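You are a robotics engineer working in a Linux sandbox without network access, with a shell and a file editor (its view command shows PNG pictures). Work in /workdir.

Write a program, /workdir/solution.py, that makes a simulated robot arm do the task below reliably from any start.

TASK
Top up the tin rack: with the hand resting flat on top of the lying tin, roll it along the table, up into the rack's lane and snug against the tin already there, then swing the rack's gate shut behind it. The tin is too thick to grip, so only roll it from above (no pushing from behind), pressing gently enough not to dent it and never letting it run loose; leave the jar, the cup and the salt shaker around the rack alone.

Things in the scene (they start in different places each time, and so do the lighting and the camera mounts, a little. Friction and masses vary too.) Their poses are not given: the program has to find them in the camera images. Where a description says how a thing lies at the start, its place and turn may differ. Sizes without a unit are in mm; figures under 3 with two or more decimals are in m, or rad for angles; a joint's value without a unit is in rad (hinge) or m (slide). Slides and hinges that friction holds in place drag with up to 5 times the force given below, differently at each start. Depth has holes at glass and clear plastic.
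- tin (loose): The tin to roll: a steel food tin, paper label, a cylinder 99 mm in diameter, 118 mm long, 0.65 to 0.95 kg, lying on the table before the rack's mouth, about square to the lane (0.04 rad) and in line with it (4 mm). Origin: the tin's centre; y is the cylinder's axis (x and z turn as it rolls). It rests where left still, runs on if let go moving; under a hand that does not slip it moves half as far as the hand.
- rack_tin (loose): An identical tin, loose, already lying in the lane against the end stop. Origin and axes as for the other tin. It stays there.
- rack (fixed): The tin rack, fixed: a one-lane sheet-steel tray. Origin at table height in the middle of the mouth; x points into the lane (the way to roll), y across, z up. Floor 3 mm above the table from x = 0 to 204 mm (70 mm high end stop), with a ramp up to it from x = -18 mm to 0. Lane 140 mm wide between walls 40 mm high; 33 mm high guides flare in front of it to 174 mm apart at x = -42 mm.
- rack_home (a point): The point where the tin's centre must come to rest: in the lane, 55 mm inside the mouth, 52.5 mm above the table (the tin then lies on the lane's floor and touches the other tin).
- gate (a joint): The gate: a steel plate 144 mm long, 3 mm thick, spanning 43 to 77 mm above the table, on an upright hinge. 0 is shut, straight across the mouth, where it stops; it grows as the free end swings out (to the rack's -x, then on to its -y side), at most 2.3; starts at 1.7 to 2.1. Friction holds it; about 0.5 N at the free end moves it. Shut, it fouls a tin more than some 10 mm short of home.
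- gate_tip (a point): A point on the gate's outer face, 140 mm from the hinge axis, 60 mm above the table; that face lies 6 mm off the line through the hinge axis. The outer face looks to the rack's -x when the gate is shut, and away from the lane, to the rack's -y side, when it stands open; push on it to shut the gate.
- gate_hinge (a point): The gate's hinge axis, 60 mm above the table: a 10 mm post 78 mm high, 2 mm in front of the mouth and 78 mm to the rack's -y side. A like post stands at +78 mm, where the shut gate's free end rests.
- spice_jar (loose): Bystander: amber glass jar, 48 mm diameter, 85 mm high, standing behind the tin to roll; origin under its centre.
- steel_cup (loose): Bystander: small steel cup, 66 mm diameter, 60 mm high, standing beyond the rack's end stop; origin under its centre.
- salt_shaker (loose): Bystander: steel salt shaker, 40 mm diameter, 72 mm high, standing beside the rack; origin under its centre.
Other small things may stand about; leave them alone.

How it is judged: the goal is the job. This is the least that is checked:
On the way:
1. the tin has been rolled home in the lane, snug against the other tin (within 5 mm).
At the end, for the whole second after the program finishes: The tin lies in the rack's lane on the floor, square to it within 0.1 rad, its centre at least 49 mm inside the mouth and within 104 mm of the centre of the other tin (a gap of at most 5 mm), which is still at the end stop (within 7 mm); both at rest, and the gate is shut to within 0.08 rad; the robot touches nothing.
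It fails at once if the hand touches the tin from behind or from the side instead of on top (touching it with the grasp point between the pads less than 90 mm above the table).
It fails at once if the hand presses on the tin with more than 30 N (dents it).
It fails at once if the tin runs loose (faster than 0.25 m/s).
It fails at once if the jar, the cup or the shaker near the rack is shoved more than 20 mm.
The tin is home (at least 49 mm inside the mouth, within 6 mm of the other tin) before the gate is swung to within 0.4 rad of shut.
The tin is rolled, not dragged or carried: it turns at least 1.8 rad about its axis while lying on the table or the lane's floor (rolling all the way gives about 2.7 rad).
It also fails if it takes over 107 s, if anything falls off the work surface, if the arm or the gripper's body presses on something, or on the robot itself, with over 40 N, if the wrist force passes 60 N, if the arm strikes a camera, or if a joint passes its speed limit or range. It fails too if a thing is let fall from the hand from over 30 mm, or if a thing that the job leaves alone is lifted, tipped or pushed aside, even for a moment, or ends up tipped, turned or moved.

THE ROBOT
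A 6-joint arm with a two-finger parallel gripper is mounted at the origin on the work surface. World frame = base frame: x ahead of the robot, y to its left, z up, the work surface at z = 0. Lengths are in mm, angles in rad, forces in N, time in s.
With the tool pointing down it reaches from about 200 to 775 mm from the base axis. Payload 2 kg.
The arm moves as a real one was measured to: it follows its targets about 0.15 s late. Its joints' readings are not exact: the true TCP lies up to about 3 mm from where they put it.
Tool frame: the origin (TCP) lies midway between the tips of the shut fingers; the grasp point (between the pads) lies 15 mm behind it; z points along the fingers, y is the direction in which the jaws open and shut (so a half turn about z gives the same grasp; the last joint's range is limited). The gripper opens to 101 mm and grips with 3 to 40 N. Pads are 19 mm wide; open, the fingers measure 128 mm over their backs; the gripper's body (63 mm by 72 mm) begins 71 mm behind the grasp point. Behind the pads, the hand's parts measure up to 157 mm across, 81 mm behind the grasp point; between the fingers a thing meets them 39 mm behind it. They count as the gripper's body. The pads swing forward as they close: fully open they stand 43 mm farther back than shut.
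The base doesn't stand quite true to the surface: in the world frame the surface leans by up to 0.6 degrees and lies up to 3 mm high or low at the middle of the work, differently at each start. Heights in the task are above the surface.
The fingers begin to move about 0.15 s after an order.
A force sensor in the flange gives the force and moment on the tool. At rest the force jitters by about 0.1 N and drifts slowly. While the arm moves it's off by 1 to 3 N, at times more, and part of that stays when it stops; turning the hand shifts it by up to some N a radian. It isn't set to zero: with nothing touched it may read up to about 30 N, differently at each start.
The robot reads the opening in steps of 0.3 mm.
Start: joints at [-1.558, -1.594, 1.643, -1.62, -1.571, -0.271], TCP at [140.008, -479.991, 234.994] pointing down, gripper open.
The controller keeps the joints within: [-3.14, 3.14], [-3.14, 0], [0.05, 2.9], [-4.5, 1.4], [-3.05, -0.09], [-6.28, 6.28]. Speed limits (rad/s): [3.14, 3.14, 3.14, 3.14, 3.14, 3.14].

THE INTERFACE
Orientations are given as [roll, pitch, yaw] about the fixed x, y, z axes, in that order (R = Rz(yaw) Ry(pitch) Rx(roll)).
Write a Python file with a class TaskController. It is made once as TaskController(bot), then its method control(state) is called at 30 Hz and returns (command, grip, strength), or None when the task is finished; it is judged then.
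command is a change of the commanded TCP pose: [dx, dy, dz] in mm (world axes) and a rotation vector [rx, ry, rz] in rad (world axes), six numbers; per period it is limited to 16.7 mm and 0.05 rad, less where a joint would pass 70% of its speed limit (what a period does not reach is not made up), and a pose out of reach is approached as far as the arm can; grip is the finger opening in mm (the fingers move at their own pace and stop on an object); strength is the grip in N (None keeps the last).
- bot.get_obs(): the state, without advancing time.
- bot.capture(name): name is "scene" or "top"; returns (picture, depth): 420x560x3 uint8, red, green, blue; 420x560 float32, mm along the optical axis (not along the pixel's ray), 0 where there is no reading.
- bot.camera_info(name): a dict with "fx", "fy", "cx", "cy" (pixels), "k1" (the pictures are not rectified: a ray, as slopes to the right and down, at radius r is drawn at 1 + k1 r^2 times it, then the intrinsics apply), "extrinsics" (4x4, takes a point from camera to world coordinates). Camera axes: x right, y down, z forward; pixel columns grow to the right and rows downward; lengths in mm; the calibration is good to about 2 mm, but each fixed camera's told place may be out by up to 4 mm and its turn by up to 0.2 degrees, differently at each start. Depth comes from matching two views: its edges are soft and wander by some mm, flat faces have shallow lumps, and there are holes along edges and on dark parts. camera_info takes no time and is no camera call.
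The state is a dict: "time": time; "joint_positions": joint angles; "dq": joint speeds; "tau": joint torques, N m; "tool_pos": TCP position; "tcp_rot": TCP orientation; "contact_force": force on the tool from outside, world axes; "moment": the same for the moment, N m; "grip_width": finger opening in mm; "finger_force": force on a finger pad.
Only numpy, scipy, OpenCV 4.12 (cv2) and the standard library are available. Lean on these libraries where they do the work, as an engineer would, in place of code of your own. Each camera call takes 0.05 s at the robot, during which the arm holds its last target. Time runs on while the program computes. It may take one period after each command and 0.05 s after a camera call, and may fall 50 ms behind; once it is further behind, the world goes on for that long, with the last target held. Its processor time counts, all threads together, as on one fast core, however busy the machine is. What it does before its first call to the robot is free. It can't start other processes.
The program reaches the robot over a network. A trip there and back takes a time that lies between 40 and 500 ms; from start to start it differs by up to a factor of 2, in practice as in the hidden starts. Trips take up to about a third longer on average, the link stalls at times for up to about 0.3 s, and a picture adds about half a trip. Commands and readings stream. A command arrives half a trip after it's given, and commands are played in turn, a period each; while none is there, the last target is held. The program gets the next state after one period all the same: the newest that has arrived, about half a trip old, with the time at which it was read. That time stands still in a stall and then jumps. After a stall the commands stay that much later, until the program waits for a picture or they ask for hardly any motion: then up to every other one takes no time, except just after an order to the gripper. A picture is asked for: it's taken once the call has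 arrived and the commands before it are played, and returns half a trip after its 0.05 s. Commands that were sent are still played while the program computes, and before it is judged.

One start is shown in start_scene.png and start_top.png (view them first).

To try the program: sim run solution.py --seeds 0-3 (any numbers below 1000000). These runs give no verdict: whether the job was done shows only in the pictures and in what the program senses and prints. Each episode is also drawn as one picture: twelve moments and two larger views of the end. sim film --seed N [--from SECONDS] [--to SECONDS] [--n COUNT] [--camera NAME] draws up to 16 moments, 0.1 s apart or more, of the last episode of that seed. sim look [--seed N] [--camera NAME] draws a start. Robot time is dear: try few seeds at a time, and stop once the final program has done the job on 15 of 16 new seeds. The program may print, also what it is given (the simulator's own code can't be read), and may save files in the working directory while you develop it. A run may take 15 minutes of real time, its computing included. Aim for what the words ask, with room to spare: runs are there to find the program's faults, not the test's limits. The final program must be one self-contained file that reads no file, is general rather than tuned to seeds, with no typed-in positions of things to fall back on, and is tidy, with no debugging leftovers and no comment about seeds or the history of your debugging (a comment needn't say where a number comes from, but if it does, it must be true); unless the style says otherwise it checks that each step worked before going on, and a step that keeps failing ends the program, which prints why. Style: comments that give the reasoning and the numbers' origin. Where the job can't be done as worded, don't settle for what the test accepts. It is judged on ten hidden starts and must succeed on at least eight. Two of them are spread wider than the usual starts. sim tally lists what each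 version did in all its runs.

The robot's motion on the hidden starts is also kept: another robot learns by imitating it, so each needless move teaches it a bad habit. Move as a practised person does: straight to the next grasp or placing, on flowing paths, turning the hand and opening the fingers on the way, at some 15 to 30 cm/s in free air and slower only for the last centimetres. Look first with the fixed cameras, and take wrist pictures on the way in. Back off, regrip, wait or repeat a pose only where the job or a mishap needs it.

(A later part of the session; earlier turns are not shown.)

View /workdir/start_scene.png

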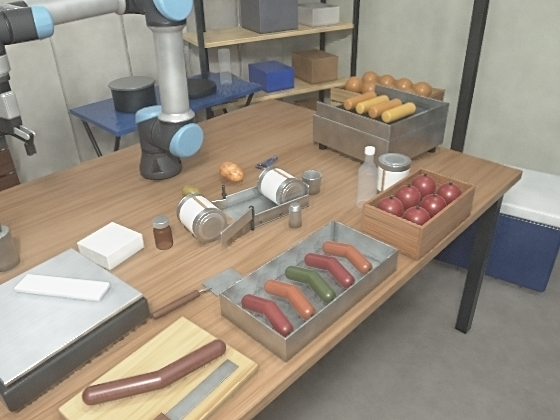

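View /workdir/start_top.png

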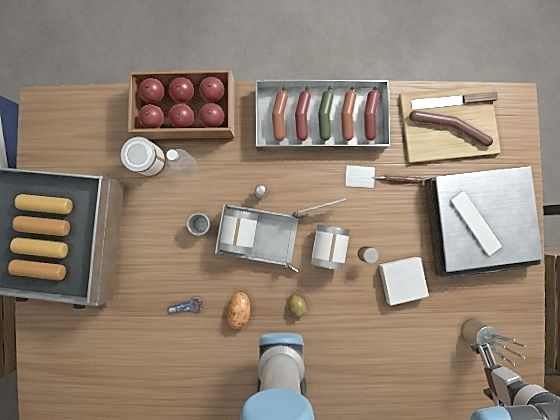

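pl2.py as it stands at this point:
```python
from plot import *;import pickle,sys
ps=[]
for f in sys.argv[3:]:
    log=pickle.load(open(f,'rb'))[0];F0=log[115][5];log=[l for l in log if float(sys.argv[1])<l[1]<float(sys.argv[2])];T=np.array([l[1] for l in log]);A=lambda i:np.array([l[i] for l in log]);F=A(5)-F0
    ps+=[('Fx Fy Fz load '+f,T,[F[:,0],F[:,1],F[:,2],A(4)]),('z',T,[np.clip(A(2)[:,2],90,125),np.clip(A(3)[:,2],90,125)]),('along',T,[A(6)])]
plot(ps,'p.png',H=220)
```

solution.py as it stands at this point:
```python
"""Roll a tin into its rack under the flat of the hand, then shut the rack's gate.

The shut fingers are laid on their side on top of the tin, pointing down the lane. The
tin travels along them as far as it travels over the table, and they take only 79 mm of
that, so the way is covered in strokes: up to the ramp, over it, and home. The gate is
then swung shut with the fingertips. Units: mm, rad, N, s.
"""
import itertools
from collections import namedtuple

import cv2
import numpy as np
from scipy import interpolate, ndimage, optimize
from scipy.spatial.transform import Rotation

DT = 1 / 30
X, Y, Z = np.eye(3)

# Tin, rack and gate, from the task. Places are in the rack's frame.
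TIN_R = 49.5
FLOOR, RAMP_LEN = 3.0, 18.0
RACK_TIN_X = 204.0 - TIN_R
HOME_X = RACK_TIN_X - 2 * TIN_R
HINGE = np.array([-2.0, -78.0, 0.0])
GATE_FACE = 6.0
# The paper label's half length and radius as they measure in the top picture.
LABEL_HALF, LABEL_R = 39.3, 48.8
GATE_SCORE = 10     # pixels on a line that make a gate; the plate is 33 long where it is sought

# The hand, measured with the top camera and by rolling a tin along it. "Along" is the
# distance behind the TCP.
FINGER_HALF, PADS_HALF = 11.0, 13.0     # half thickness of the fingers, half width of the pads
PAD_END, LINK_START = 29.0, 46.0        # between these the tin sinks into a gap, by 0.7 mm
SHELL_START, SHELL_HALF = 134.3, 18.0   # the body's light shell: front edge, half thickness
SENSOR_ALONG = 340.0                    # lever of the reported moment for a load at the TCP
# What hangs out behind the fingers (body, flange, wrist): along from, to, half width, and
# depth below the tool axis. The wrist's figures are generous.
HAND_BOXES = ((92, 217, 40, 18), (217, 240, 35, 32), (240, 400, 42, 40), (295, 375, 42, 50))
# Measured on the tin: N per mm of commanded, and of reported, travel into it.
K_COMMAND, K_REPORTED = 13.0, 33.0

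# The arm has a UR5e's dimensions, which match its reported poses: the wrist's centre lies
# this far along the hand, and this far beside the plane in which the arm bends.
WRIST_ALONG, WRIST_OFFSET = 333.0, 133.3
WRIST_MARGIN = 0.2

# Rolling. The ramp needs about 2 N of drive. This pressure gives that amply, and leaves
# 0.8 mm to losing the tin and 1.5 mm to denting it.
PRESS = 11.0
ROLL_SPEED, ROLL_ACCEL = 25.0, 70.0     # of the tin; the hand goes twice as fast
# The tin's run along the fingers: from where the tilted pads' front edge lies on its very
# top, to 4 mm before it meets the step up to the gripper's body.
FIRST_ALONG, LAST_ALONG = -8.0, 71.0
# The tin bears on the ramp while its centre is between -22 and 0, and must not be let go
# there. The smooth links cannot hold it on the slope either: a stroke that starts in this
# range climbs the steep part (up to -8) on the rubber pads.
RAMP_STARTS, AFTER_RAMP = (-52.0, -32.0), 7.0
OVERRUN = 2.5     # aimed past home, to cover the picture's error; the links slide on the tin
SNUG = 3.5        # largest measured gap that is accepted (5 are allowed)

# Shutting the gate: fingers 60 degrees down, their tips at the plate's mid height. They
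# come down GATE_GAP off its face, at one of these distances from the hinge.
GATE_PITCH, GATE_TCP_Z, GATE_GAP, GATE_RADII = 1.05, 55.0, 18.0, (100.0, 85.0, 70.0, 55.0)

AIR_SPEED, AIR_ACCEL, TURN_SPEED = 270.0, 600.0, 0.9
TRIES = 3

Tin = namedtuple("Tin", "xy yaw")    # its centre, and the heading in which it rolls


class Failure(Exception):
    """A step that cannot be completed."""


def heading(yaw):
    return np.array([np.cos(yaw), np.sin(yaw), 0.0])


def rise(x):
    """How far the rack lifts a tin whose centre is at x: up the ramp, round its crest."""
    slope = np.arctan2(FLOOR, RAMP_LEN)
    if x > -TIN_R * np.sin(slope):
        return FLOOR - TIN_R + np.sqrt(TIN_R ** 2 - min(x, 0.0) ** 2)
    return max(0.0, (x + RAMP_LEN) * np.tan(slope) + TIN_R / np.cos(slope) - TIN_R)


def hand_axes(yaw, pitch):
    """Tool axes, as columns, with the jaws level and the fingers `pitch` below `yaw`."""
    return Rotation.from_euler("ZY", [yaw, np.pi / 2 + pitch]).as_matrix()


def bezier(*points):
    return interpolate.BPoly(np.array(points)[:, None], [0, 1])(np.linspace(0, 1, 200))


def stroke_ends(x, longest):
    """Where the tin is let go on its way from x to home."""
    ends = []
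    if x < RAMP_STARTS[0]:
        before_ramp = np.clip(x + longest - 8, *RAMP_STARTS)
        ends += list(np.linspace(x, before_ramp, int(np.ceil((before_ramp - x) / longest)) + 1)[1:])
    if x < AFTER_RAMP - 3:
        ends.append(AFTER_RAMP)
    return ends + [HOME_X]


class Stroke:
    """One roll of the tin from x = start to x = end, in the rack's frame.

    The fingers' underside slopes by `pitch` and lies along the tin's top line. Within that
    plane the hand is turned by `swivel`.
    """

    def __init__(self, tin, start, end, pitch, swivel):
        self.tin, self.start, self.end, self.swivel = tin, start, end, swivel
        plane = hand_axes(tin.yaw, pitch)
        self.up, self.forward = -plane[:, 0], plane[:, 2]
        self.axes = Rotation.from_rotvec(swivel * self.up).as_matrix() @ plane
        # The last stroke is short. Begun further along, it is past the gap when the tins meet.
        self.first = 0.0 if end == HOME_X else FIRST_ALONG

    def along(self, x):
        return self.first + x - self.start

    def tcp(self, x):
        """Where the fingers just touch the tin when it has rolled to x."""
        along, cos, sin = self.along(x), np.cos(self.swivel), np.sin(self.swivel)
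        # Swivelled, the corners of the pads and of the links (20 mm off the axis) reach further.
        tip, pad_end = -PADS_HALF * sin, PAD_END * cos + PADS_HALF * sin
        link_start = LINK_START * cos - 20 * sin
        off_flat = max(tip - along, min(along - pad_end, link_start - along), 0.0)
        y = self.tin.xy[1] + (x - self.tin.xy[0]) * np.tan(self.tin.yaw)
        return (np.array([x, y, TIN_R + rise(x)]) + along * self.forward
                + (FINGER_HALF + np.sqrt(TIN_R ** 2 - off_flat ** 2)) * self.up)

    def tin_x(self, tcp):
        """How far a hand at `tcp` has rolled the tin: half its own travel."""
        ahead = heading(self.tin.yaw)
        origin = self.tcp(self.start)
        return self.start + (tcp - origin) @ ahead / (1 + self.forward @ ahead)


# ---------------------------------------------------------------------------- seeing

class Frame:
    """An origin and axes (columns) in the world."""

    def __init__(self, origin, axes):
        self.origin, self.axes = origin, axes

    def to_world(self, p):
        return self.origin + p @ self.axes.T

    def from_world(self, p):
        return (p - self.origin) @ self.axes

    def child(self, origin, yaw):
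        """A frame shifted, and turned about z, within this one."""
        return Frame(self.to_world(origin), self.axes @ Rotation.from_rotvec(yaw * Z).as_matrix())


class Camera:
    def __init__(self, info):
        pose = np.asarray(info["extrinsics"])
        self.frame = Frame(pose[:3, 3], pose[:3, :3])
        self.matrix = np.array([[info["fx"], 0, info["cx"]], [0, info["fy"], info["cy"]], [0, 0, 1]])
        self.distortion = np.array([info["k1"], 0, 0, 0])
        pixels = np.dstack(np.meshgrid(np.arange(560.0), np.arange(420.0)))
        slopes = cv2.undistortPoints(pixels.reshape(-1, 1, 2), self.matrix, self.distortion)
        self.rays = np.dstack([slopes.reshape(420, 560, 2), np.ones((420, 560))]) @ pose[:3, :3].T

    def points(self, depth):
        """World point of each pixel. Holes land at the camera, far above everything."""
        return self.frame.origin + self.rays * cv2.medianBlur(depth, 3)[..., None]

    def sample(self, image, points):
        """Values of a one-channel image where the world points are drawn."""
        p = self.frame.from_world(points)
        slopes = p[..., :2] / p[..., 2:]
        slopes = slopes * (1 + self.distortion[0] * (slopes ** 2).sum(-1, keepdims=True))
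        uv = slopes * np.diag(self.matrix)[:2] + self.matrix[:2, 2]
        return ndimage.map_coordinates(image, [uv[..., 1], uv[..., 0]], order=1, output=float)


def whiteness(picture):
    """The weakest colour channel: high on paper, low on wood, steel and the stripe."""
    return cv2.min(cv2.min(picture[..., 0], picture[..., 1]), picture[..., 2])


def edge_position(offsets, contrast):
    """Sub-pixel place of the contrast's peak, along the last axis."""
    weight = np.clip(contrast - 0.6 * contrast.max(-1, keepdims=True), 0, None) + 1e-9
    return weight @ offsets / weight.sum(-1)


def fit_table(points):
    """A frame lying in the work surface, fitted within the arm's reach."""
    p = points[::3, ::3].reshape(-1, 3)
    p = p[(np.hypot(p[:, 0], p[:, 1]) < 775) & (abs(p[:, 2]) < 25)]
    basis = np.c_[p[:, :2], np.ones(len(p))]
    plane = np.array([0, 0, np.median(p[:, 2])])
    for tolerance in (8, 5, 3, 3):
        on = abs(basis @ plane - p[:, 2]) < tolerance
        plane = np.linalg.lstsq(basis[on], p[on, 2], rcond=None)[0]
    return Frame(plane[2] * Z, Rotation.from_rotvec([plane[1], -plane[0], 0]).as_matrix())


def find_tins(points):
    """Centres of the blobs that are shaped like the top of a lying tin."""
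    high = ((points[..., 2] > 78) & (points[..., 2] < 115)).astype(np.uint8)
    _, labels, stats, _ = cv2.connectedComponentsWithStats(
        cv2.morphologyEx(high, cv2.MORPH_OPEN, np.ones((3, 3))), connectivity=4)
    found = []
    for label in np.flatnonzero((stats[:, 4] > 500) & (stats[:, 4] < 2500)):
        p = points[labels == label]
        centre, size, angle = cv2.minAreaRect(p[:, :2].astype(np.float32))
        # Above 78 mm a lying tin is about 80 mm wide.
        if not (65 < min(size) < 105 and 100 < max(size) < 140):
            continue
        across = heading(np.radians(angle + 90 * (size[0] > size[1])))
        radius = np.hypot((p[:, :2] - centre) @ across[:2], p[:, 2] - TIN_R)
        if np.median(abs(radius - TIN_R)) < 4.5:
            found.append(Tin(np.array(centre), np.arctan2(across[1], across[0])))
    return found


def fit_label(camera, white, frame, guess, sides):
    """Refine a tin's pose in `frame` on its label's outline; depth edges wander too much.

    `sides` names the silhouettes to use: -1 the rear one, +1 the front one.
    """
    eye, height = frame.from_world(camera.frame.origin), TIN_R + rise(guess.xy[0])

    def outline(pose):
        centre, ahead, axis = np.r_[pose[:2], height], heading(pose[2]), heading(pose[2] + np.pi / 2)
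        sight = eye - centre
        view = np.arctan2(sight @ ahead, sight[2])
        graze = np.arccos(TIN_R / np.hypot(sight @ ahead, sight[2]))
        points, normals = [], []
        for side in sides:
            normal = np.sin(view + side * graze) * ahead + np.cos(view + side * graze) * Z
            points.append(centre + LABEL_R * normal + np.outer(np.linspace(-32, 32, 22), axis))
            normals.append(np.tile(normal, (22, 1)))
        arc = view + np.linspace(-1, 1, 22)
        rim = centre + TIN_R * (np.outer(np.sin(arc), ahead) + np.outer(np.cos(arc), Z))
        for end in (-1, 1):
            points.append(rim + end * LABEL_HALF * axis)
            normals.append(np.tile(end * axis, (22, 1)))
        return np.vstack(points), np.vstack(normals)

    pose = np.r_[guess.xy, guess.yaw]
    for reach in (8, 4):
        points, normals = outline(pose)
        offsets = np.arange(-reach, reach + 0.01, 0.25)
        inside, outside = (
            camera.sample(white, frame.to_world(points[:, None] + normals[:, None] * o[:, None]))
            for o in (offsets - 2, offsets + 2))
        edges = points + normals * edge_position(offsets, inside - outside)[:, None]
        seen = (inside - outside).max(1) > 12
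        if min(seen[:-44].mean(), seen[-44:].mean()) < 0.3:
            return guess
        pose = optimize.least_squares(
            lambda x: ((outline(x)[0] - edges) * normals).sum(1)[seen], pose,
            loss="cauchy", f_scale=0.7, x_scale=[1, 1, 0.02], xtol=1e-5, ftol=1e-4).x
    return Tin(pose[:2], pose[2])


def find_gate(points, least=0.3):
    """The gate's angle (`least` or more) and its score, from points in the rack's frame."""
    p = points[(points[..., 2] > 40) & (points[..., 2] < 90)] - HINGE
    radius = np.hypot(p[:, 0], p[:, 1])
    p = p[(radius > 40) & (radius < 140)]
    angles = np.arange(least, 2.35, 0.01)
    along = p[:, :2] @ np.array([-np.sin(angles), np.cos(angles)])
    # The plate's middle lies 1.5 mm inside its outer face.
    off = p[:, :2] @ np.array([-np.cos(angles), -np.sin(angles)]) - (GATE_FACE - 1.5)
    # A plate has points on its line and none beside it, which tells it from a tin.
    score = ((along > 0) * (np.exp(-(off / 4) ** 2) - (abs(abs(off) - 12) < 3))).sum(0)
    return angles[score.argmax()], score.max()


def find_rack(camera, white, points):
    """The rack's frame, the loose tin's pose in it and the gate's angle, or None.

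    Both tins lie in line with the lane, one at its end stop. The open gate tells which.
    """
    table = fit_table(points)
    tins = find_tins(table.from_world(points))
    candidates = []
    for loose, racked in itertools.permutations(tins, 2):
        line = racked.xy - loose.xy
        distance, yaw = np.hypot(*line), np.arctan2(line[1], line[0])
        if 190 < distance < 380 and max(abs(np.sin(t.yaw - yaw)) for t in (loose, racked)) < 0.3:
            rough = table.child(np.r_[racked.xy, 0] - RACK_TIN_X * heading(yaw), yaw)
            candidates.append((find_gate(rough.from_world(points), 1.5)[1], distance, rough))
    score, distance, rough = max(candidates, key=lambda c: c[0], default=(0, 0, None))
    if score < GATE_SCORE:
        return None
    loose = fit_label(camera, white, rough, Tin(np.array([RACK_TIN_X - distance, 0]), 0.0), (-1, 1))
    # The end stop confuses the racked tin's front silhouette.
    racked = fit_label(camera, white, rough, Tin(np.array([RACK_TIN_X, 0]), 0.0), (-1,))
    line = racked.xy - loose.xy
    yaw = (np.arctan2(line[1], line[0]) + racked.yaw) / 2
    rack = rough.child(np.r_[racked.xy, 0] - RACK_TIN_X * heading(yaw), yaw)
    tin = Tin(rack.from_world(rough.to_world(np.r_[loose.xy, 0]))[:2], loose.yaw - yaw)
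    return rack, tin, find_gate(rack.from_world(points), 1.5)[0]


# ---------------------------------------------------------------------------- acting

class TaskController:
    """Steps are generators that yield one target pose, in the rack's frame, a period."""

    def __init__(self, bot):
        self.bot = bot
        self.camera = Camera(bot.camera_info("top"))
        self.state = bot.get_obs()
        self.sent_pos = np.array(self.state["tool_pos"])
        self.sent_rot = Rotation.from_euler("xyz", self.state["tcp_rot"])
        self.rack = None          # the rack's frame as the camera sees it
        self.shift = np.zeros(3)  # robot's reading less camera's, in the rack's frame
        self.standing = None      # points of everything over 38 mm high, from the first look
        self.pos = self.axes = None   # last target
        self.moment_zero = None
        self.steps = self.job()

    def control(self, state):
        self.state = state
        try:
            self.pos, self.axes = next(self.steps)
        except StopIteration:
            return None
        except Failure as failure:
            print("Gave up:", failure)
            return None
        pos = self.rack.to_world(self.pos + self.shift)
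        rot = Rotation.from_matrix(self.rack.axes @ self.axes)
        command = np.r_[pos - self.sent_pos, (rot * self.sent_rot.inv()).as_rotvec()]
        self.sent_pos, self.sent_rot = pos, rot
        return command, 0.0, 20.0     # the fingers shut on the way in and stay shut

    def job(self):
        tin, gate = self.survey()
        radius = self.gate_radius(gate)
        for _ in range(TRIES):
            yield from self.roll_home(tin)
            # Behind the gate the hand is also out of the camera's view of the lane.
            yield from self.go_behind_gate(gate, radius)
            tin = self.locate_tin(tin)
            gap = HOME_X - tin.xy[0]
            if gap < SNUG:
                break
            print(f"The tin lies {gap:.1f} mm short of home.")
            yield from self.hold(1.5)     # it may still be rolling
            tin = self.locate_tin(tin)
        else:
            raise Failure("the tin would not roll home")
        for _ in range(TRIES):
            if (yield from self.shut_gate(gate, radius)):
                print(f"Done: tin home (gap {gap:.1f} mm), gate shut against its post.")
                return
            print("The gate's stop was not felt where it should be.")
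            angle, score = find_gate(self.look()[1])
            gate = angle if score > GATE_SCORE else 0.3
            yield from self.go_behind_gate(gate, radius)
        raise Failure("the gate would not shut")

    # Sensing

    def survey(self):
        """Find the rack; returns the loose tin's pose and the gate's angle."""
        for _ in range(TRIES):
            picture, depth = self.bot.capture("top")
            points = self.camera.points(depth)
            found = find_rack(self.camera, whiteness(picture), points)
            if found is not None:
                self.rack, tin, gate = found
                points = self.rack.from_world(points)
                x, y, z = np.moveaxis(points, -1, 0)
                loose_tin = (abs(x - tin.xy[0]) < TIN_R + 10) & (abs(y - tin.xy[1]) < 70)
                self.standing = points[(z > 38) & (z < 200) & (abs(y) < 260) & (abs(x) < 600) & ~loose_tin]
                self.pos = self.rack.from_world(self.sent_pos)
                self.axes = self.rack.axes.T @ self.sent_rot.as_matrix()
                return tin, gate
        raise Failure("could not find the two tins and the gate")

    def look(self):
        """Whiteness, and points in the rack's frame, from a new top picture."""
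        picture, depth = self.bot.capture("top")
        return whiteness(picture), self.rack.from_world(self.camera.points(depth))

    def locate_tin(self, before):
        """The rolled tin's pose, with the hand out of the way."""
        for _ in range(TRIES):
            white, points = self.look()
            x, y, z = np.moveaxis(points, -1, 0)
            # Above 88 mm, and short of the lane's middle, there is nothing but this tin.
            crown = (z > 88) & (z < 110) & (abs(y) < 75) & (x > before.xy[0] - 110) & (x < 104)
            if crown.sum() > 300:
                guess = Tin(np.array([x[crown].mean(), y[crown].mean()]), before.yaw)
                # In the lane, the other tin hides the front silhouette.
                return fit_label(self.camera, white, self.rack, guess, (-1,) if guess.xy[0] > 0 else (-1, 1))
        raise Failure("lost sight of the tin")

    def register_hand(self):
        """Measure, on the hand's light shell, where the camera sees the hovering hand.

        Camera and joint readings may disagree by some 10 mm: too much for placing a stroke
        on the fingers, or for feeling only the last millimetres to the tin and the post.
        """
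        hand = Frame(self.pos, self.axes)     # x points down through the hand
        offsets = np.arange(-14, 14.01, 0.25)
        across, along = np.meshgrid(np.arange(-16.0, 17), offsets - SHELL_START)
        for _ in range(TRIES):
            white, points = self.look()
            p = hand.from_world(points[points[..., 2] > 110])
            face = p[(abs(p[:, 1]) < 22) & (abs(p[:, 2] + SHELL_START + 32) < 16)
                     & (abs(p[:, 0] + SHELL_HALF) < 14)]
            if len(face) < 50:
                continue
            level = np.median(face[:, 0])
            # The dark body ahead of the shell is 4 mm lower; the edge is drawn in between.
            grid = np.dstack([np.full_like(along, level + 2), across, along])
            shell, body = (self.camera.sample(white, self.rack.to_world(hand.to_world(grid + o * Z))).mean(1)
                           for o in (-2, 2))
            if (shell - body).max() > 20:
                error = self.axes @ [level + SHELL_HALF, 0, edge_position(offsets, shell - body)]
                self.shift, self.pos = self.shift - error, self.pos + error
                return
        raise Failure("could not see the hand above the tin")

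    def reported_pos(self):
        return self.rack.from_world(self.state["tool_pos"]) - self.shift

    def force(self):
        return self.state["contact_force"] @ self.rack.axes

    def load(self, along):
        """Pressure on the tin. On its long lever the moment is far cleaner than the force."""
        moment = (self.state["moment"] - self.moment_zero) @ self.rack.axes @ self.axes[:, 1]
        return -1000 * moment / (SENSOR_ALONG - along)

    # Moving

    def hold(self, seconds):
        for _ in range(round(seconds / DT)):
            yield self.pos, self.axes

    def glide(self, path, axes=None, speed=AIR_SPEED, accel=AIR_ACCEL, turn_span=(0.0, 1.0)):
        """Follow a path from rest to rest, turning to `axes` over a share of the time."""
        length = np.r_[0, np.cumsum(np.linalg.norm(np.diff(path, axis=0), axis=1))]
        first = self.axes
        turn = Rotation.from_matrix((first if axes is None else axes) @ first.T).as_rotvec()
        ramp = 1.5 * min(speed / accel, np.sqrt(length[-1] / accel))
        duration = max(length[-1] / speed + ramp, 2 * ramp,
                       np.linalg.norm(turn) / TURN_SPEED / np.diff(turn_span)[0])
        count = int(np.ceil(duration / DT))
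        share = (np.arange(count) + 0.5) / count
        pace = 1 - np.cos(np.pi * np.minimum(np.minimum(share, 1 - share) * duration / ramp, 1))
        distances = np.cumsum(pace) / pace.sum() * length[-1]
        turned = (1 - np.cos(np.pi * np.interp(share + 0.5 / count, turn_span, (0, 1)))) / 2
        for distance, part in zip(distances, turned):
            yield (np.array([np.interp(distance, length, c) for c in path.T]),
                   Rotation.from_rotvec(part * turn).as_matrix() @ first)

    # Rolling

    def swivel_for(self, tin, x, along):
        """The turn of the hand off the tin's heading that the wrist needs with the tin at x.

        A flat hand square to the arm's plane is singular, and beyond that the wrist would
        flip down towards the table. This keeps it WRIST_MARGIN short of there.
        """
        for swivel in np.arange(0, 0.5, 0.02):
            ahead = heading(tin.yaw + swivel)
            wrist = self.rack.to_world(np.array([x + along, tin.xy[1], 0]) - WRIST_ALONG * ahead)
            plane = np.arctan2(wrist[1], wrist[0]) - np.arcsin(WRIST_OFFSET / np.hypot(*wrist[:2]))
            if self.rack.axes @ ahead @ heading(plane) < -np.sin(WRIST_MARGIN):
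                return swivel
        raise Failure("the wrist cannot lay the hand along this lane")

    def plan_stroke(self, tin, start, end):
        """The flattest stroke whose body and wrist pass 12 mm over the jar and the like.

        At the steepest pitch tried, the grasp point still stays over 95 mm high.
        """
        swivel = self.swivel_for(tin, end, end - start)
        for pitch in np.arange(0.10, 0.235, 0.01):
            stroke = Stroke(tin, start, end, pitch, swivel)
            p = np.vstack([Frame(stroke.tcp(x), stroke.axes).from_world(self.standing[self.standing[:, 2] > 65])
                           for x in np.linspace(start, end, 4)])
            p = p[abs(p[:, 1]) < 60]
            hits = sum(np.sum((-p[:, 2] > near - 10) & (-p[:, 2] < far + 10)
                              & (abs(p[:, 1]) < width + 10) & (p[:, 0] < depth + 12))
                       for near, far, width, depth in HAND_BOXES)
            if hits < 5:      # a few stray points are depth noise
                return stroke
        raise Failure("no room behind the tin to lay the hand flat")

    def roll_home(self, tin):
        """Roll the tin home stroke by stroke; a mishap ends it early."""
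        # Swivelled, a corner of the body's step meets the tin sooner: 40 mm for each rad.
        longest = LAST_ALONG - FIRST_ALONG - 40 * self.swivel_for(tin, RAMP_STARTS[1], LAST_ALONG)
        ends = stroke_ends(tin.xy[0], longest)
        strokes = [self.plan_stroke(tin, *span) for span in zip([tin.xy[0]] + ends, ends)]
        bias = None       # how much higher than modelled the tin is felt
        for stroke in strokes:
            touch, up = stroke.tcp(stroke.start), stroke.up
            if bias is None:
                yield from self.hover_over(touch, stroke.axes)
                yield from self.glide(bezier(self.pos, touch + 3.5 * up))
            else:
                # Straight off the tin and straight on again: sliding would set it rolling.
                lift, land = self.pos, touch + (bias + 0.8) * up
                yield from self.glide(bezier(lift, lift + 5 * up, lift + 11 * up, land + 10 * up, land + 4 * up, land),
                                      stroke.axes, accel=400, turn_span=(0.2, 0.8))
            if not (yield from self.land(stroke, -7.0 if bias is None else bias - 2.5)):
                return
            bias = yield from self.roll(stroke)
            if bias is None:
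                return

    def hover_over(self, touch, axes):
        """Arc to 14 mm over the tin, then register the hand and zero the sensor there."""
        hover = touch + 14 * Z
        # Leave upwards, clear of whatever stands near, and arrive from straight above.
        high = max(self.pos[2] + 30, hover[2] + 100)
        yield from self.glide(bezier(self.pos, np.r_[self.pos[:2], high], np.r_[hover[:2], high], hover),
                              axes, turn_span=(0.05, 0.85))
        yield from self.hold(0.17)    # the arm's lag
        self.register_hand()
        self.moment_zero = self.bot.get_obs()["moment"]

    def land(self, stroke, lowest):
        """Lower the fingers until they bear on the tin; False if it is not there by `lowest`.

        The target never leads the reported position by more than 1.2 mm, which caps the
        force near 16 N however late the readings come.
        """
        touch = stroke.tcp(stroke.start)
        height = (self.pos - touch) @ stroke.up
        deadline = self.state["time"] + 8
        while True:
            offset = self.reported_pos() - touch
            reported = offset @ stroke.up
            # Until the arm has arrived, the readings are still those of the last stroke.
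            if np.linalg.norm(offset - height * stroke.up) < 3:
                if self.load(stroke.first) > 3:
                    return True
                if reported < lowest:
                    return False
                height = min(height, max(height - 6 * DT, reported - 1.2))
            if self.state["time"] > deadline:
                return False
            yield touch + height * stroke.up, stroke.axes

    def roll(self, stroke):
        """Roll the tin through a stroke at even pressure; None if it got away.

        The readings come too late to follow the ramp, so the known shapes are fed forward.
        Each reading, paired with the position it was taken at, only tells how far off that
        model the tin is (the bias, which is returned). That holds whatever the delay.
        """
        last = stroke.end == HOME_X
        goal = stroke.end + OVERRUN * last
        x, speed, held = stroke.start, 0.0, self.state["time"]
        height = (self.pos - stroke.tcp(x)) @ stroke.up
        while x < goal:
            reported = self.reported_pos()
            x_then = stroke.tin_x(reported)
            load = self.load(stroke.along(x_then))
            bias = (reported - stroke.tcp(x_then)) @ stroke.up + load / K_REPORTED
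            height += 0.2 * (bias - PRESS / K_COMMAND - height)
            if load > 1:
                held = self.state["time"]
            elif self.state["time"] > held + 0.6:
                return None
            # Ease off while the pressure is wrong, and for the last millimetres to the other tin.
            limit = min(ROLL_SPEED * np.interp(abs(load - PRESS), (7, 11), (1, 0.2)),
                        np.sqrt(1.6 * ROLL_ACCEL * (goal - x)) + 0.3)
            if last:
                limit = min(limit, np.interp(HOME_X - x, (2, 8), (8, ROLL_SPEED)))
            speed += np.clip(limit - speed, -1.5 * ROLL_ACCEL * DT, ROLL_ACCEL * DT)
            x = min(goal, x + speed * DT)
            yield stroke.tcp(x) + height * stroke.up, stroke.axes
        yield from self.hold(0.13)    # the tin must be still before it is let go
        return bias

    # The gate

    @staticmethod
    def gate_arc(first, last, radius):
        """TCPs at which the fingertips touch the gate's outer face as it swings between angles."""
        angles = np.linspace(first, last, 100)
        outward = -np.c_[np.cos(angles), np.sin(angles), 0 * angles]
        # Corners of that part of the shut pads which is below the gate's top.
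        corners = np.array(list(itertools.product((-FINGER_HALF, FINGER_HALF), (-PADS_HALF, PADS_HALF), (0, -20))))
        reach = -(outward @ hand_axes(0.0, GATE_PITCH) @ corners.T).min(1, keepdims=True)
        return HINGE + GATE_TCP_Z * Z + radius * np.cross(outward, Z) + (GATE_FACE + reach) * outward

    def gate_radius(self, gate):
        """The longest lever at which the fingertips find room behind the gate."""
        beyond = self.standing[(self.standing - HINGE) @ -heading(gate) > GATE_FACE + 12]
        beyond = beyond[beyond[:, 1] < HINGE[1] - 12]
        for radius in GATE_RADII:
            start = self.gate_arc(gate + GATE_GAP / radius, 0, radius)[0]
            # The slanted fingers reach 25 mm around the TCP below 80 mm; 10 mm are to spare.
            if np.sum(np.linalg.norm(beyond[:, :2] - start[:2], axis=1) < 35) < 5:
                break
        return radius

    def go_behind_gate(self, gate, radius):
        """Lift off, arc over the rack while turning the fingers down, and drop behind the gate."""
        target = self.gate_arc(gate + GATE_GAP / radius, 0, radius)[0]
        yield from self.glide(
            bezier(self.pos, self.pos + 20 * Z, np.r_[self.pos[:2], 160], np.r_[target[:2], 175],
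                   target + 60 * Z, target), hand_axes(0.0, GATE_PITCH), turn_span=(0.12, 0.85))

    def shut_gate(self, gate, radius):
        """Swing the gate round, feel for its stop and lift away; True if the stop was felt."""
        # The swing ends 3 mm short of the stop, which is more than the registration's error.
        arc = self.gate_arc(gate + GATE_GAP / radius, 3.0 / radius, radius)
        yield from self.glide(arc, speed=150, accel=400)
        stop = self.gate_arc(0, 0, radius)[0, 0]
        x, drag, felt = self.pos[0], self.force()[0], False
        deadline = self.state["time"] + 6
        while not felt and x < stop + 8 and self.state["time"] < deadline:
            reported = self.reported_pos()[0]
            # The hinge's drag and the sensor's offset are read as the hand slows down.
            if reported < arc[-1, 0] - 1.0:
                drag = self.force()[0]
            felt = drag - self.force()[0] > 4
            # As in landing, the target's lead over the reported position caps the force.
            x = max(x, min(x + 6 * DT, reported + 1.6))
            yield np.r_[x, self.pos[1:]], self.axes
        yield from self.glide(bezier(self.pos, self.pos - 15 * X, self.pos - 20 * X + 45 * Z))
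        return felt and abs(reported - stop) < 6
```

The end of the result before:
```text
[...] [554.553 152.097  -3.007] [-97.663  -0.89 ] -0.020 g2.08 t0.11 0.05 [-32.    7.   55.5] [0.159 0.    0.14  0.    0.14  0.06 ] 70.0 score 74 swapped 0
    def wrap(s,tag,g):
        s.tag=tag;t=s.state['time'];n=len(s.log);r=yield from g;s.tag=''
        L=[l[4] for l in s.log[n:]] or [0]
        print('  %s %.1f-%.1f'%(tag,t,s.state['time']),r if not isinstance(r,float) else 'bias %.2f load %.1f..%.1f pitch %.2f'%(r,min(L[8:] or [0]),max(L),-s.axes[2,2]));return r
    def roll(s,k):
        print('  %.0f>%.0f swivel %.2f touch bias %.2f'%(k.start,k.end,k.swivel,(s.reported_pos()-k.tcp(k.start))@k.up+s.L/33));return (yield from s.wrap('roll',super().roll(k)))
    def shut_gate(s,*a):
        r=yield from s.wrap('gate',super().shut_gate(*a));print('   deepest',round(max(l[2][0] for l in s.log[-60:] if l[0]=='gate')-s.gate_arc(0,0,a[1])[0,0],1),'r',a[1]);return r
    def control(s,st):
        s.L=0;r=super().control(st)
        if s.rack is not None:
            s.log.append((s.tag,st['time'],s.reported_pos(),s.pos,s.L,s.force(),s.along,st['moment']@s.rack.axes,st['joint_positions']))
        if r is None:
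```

```bash
cd /workdir; rm logs/*; cat solution.py devtail.py > dev.py; sim run dev.py --seeds 3-5; python3 pl2.py 4 26 logs/482_73.pkl logs/554_152.pkl
```

View /workdir/p.png

```text
seed 3: ran (28.35 s, 0.07 s of it while the program computed)
  peaks (forces smoothed over 0.04 s; joint_speed as a share of its limit): {'wrist_N': 14.97, 'joint_speed': 0.33}
  printed:
    tin [-126.    -0.5] yaw -0.024 gate 2.09 rack [482.  73.  -1.] 0.04
    shift [ 3.1 -0.1 -3.2]
      -126>-52 swivel 0.00 touch bias 0.57
      roll 5.9-9.3 bias 0.73 load 0.0..12.9 pitch 0.16
      -52>7 swivel 0.00 touch bias 0.67
      roll 11.4-14.2 bias 0.81 load 0.0..14.5 pitch 0.15
      7>56 swivel 0.00 touch bias 1.03
      roll 16.2-19.1 bias 0.74 load 0.0..12.3 pitch 0.13
    tin now [54.8 -4. ] -0.004
      gate 20.9-25.7 True
       deepest 0.7 r 100.0
    Done: tin home (gap 0.7 mm), gate shut against its post.
    logs/482_73.pkl q5 -0.57 min tcp z in roll 100
seed 4: ran (28.08 s)
  peaks (forces smoothed over 0.04 s; joint_speed as a share of its limit): {'wrist_N': 18.87, 'joint_speed': 0.31}
  printed:
    tin [-97.7  -0.8] yaw -0.021 gate 2.08 rack [555. 152.  -3.] -0.23
    shift [ 2.7 -0.1  4.6]
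      -98>-32 swivel 0.00 touch bias 0.26
      roll 6.8-10.0 bias 0.01 load 0.0..15.1 pitch 0.16
      -32>7 swivel 0.00 touch bias 0.20
      roll 12.0-14.0 bias 0.04 load 0.0..17.8 pitch 0.13
      7>56 swivel 0.06 touch bias 0.20
      roll 15.8-18.7 bias -0.19 load 0.0..15.6 pitch 0.14
    tin now [55.4 -4.7] -0.001
      gate 20.5-24.9 True
       deepest -1.0 r 85.0
    Done: tin home (gap 0.1 mm), gate shut against its post.
    logs/554_152.pkl q5 -0.23 min tcp z in roll 100
seed 5: ran (28.88 s, 0.08 s of it while the program computed)
  peaks (forces smoothed over 0.04 s; joint_speed as a share of its limit): {'wrist_N': 14.38, 'joint_speed': 0.34}
  printed:
    tin [-127.4   -1.8] yaw -0.039 gate 1.80 rack [544.  63.  -3.] -0.12
    shift [ 1.6 -0.1  2.2]
      -127>-52 swivel 0.00 touch bias -0.33
      roll 6.5-10.0 bias -0.61 load 0.0..11.8 pitch 0.15
      -52>7 swivel 0.00 touch bias -0.49
      roll 12.0-14.8 bias -0.74 load 0.0..12.9 pitch 0.15
      7>56 swivel 0.00 touch bias -0.50
      roll 16.7-19.6 bias -0.91 load 0.0..14.0 pitch 0.13
    tin now [55.6 -8.9] -0.005
      gate 21.4-26.1 True
       deepest 0.2 r 100.0
    Done: tin home (gap -0.1 mm), gate shut against its post.
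    logs/544_62.pkl q5 -0.40 min tcp z in roll 99
seed 3 drawn, picture: /workdir/pics/film_18_3.png
seed 4 drawn, picture: /workdir/pics/film_18_4.png
seed 5 drawn, picture: /workdir/pics/film_18_5.png
3 run
```

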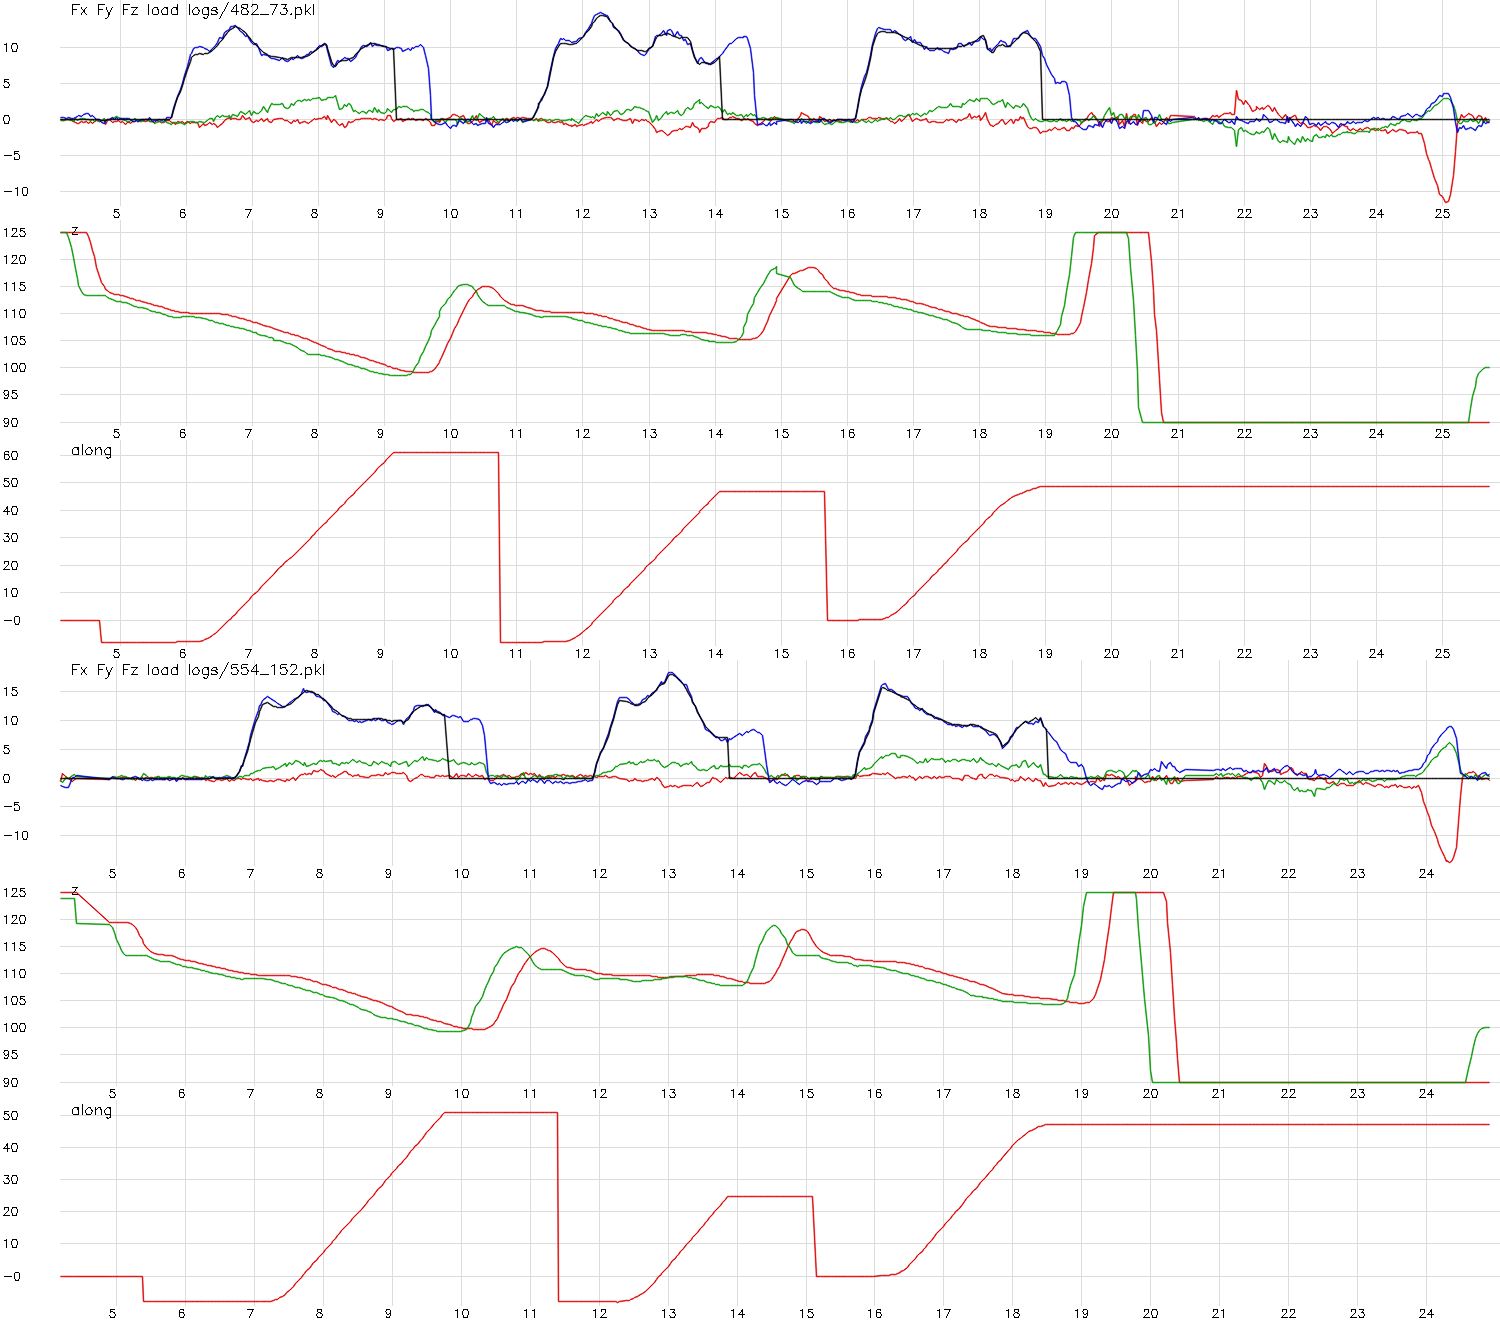

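```bash
cd /workdir; python3 - <<'E'
s=open('solution.py').read()
def rep(a,b):
    global s
    assert a in s,a;s=s.replace(a,b)
rep("PAD_END, LINK_START = 29.0, 46.0        # between these the tin sinks into a gap, by 0.7 mm\n","PAD_START, PAD_END = 1.5, 29.0          # the flat side of the rubber pads\nLINK_START = 46.0                       # ... and of the links; between them the tin sinks 0.7 mm\n")
rep("tip, pad_end = -PADS_HALF * sin,","tip, pad_end = PAD_START - PADS_HALF * sin,")
rep("(bias + 0.8)","(bias + 0.6)")
open('solution.py','w').write(s)
E
cat solution.py devtail.py > dev.py; sed 's/^WRIST_MARGIN = 0.2/WRIST_MARGIN = 0.5/' dev.py > dev2.py; sim run dev2.py --seeds 4; sim run dev.py --seeds 0-1
cat > ba.py <<'E'
import pickle,numpy as np,sys,cv2
from solution import *
rows=[]
for f in sys.argv[1:]:
    log,pics,I,o,ax,first=pickle.load(open(f,'rb'));cam=Camera(I);R=Frame(o,ax)
    Xg,Yg=np.meshgrid(np.arange(-120,300,1.),np.arange(110,-190,-1.));G=R.to_world(np.dstack([Xg,Yg,0*Xg+60]))
    top=np.dstack([cam.sample(pics[-2][0][...,k],G) for k in (2,1,0)]).astype(np.uint8)
    a,b=first[1][0],pics[-1][0];d=np.clip(cv2.GaussianBlur(np.abs(cv2.GaussianBlur(a,(3,3),0).astype(float)-cv2.GaussianBlur(b,(3,3),0)).max(2),(3,3),0)*6,0,255).astype(np.uint8)
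    m=(b[...,::-1]*.6).astype(np.uint8);m[...,2]=np.maximum(m[...,2],d)
    t=np.hstack([top,cv2.resize(m[130:290,110:366],(480,300))]);cv2.putText(t,f[5:-4],(3,14),0,.5,(0,255,255));rows.append(t)
if len(rows)%2: rows.append(rows[0]*0)
cv2.imwrite('o.png',np.hstack([np.vstack(rows[::2]),np.vstack(rows[1::2])]))
E
python3 ba.py logs/*
```

View /workdir/o.png

```text
seed 4: ran (27.45 s)
  peaks (forces smoothed over 0.04 s; joint_speed as a share of its limit): {'wrist_N': 16.3, 'joint_speed': 0.5}
  printed:
    tin [-97.7  -0.8] yaw -0.021 gate 2.08 rack [555. 152.  -3.] -0.23
    shift [2.8 0.5 3.3]
      -98>-38 swivel 0.24 touch bias 1.81
      roll 6.3-9.2 bias 1.60 load 0.0..13.3 pitch 0.10
      -38>7 swivel 0.32 touch bias 1.74
      roll 11.2-13.4 bias 1.66 load 0.0..13.4 pitch 0.09
      7>56 swivel 0.44 touch bias 1.93
      roll 15.2-18.1 bias 1.63 load 0.0..12.1 pitch 0.09
    tin now [55.4 -4.6] -0.001
      gate 19.8-24.3 True
       deepest -1.1 r 85.0
    Done: tin home (gap 0.1 mm), gate shut against its post.
    logs/554_152.pkl q5 -0.50 min tcp z in roll 106
seed 4 drawn, picture: /workdir/pics/film_19_4.png
1 run
seed 0: ran (26.87 s, 0.11 s of it while the program computed)
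  peaks (forces smoothed over 0.04 s; joint_speed as a share of its limit): {'wrist_N': 14.5, 'joint_speed': 0.32}
  printed:
    tin [-84.9   1. ] yaw 0.018 gate 1.78 rack [488.  11.   6.] -0.27
    shift [-1.8 -0.  -3.1]
      -85>-32 swivel 0.00 touch bias -0.24
      roll 6.1-8.7 bias -0.54 load 0.0..12.5 pitch 0.16
      -32>7 swivel 0.00 touch bias -0.37
      roll 10.5-12.6 bias -0.47 load 0.0..12.7 pitch 0.13
      7>56 swivel 0.00 touch bias -0.41
      roll 14.1-17.0 bias -0.70 load 0.0..13.3 pitch 0.14
    tin now [56.2  3.5] 0.005
      gate 18.9-24.1 True
       deepest 2.1 r 100.0
    Done: tin home (gap -0.7 mm), gate shut against its post.
    logs/487_10.pkl q5 -0.49 min tcp z in roll 102
seed 1: ran (27.36 s, 0.06 s of it while the program computed)
  peaks (forces smoothed over 0.04 s; joint_speed as a share of its limit): {'wrist_N': 10.24, 'joint_speed': 0.27}
  printed:
    tin [-112.     0.7] yaw -0.005 gate 1.80 rack [529.  47.   3.] 0.24
    shift [-5.5  0.  -1.8]
      -112>-41 swivel 0.00 touch bias -1.15
      roll 6.3-9.6 bias -1.71 load 0.0..7.5 pitch 0.15
      -41>7 swivel 0.00 touch bias -1.45
      roll 11.4-13.8 bias -1.81 load 0.0..9.1 pitch 0.14
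      7>56 swivel 0.00 touch bias -1.68
      roll 15.4-18.3 bias -2.05 load 0.0..9.4 pitch 0.13
    tin now [56.2  0. ] 0.002
      gate 20.1-24.9 True
       deepest 2.0 r 100.0
    Done: tin home (gap -0.7 mm), gate shut against its post.
    logs/529_47.pkl q5 -0.75 min tcp z in roll 98
seed 0 drawn, picture: /workdir/pics/film_21_0.png
seed 1 drawn, picture: /workdir/pics/film_21_1.png
2 run
```

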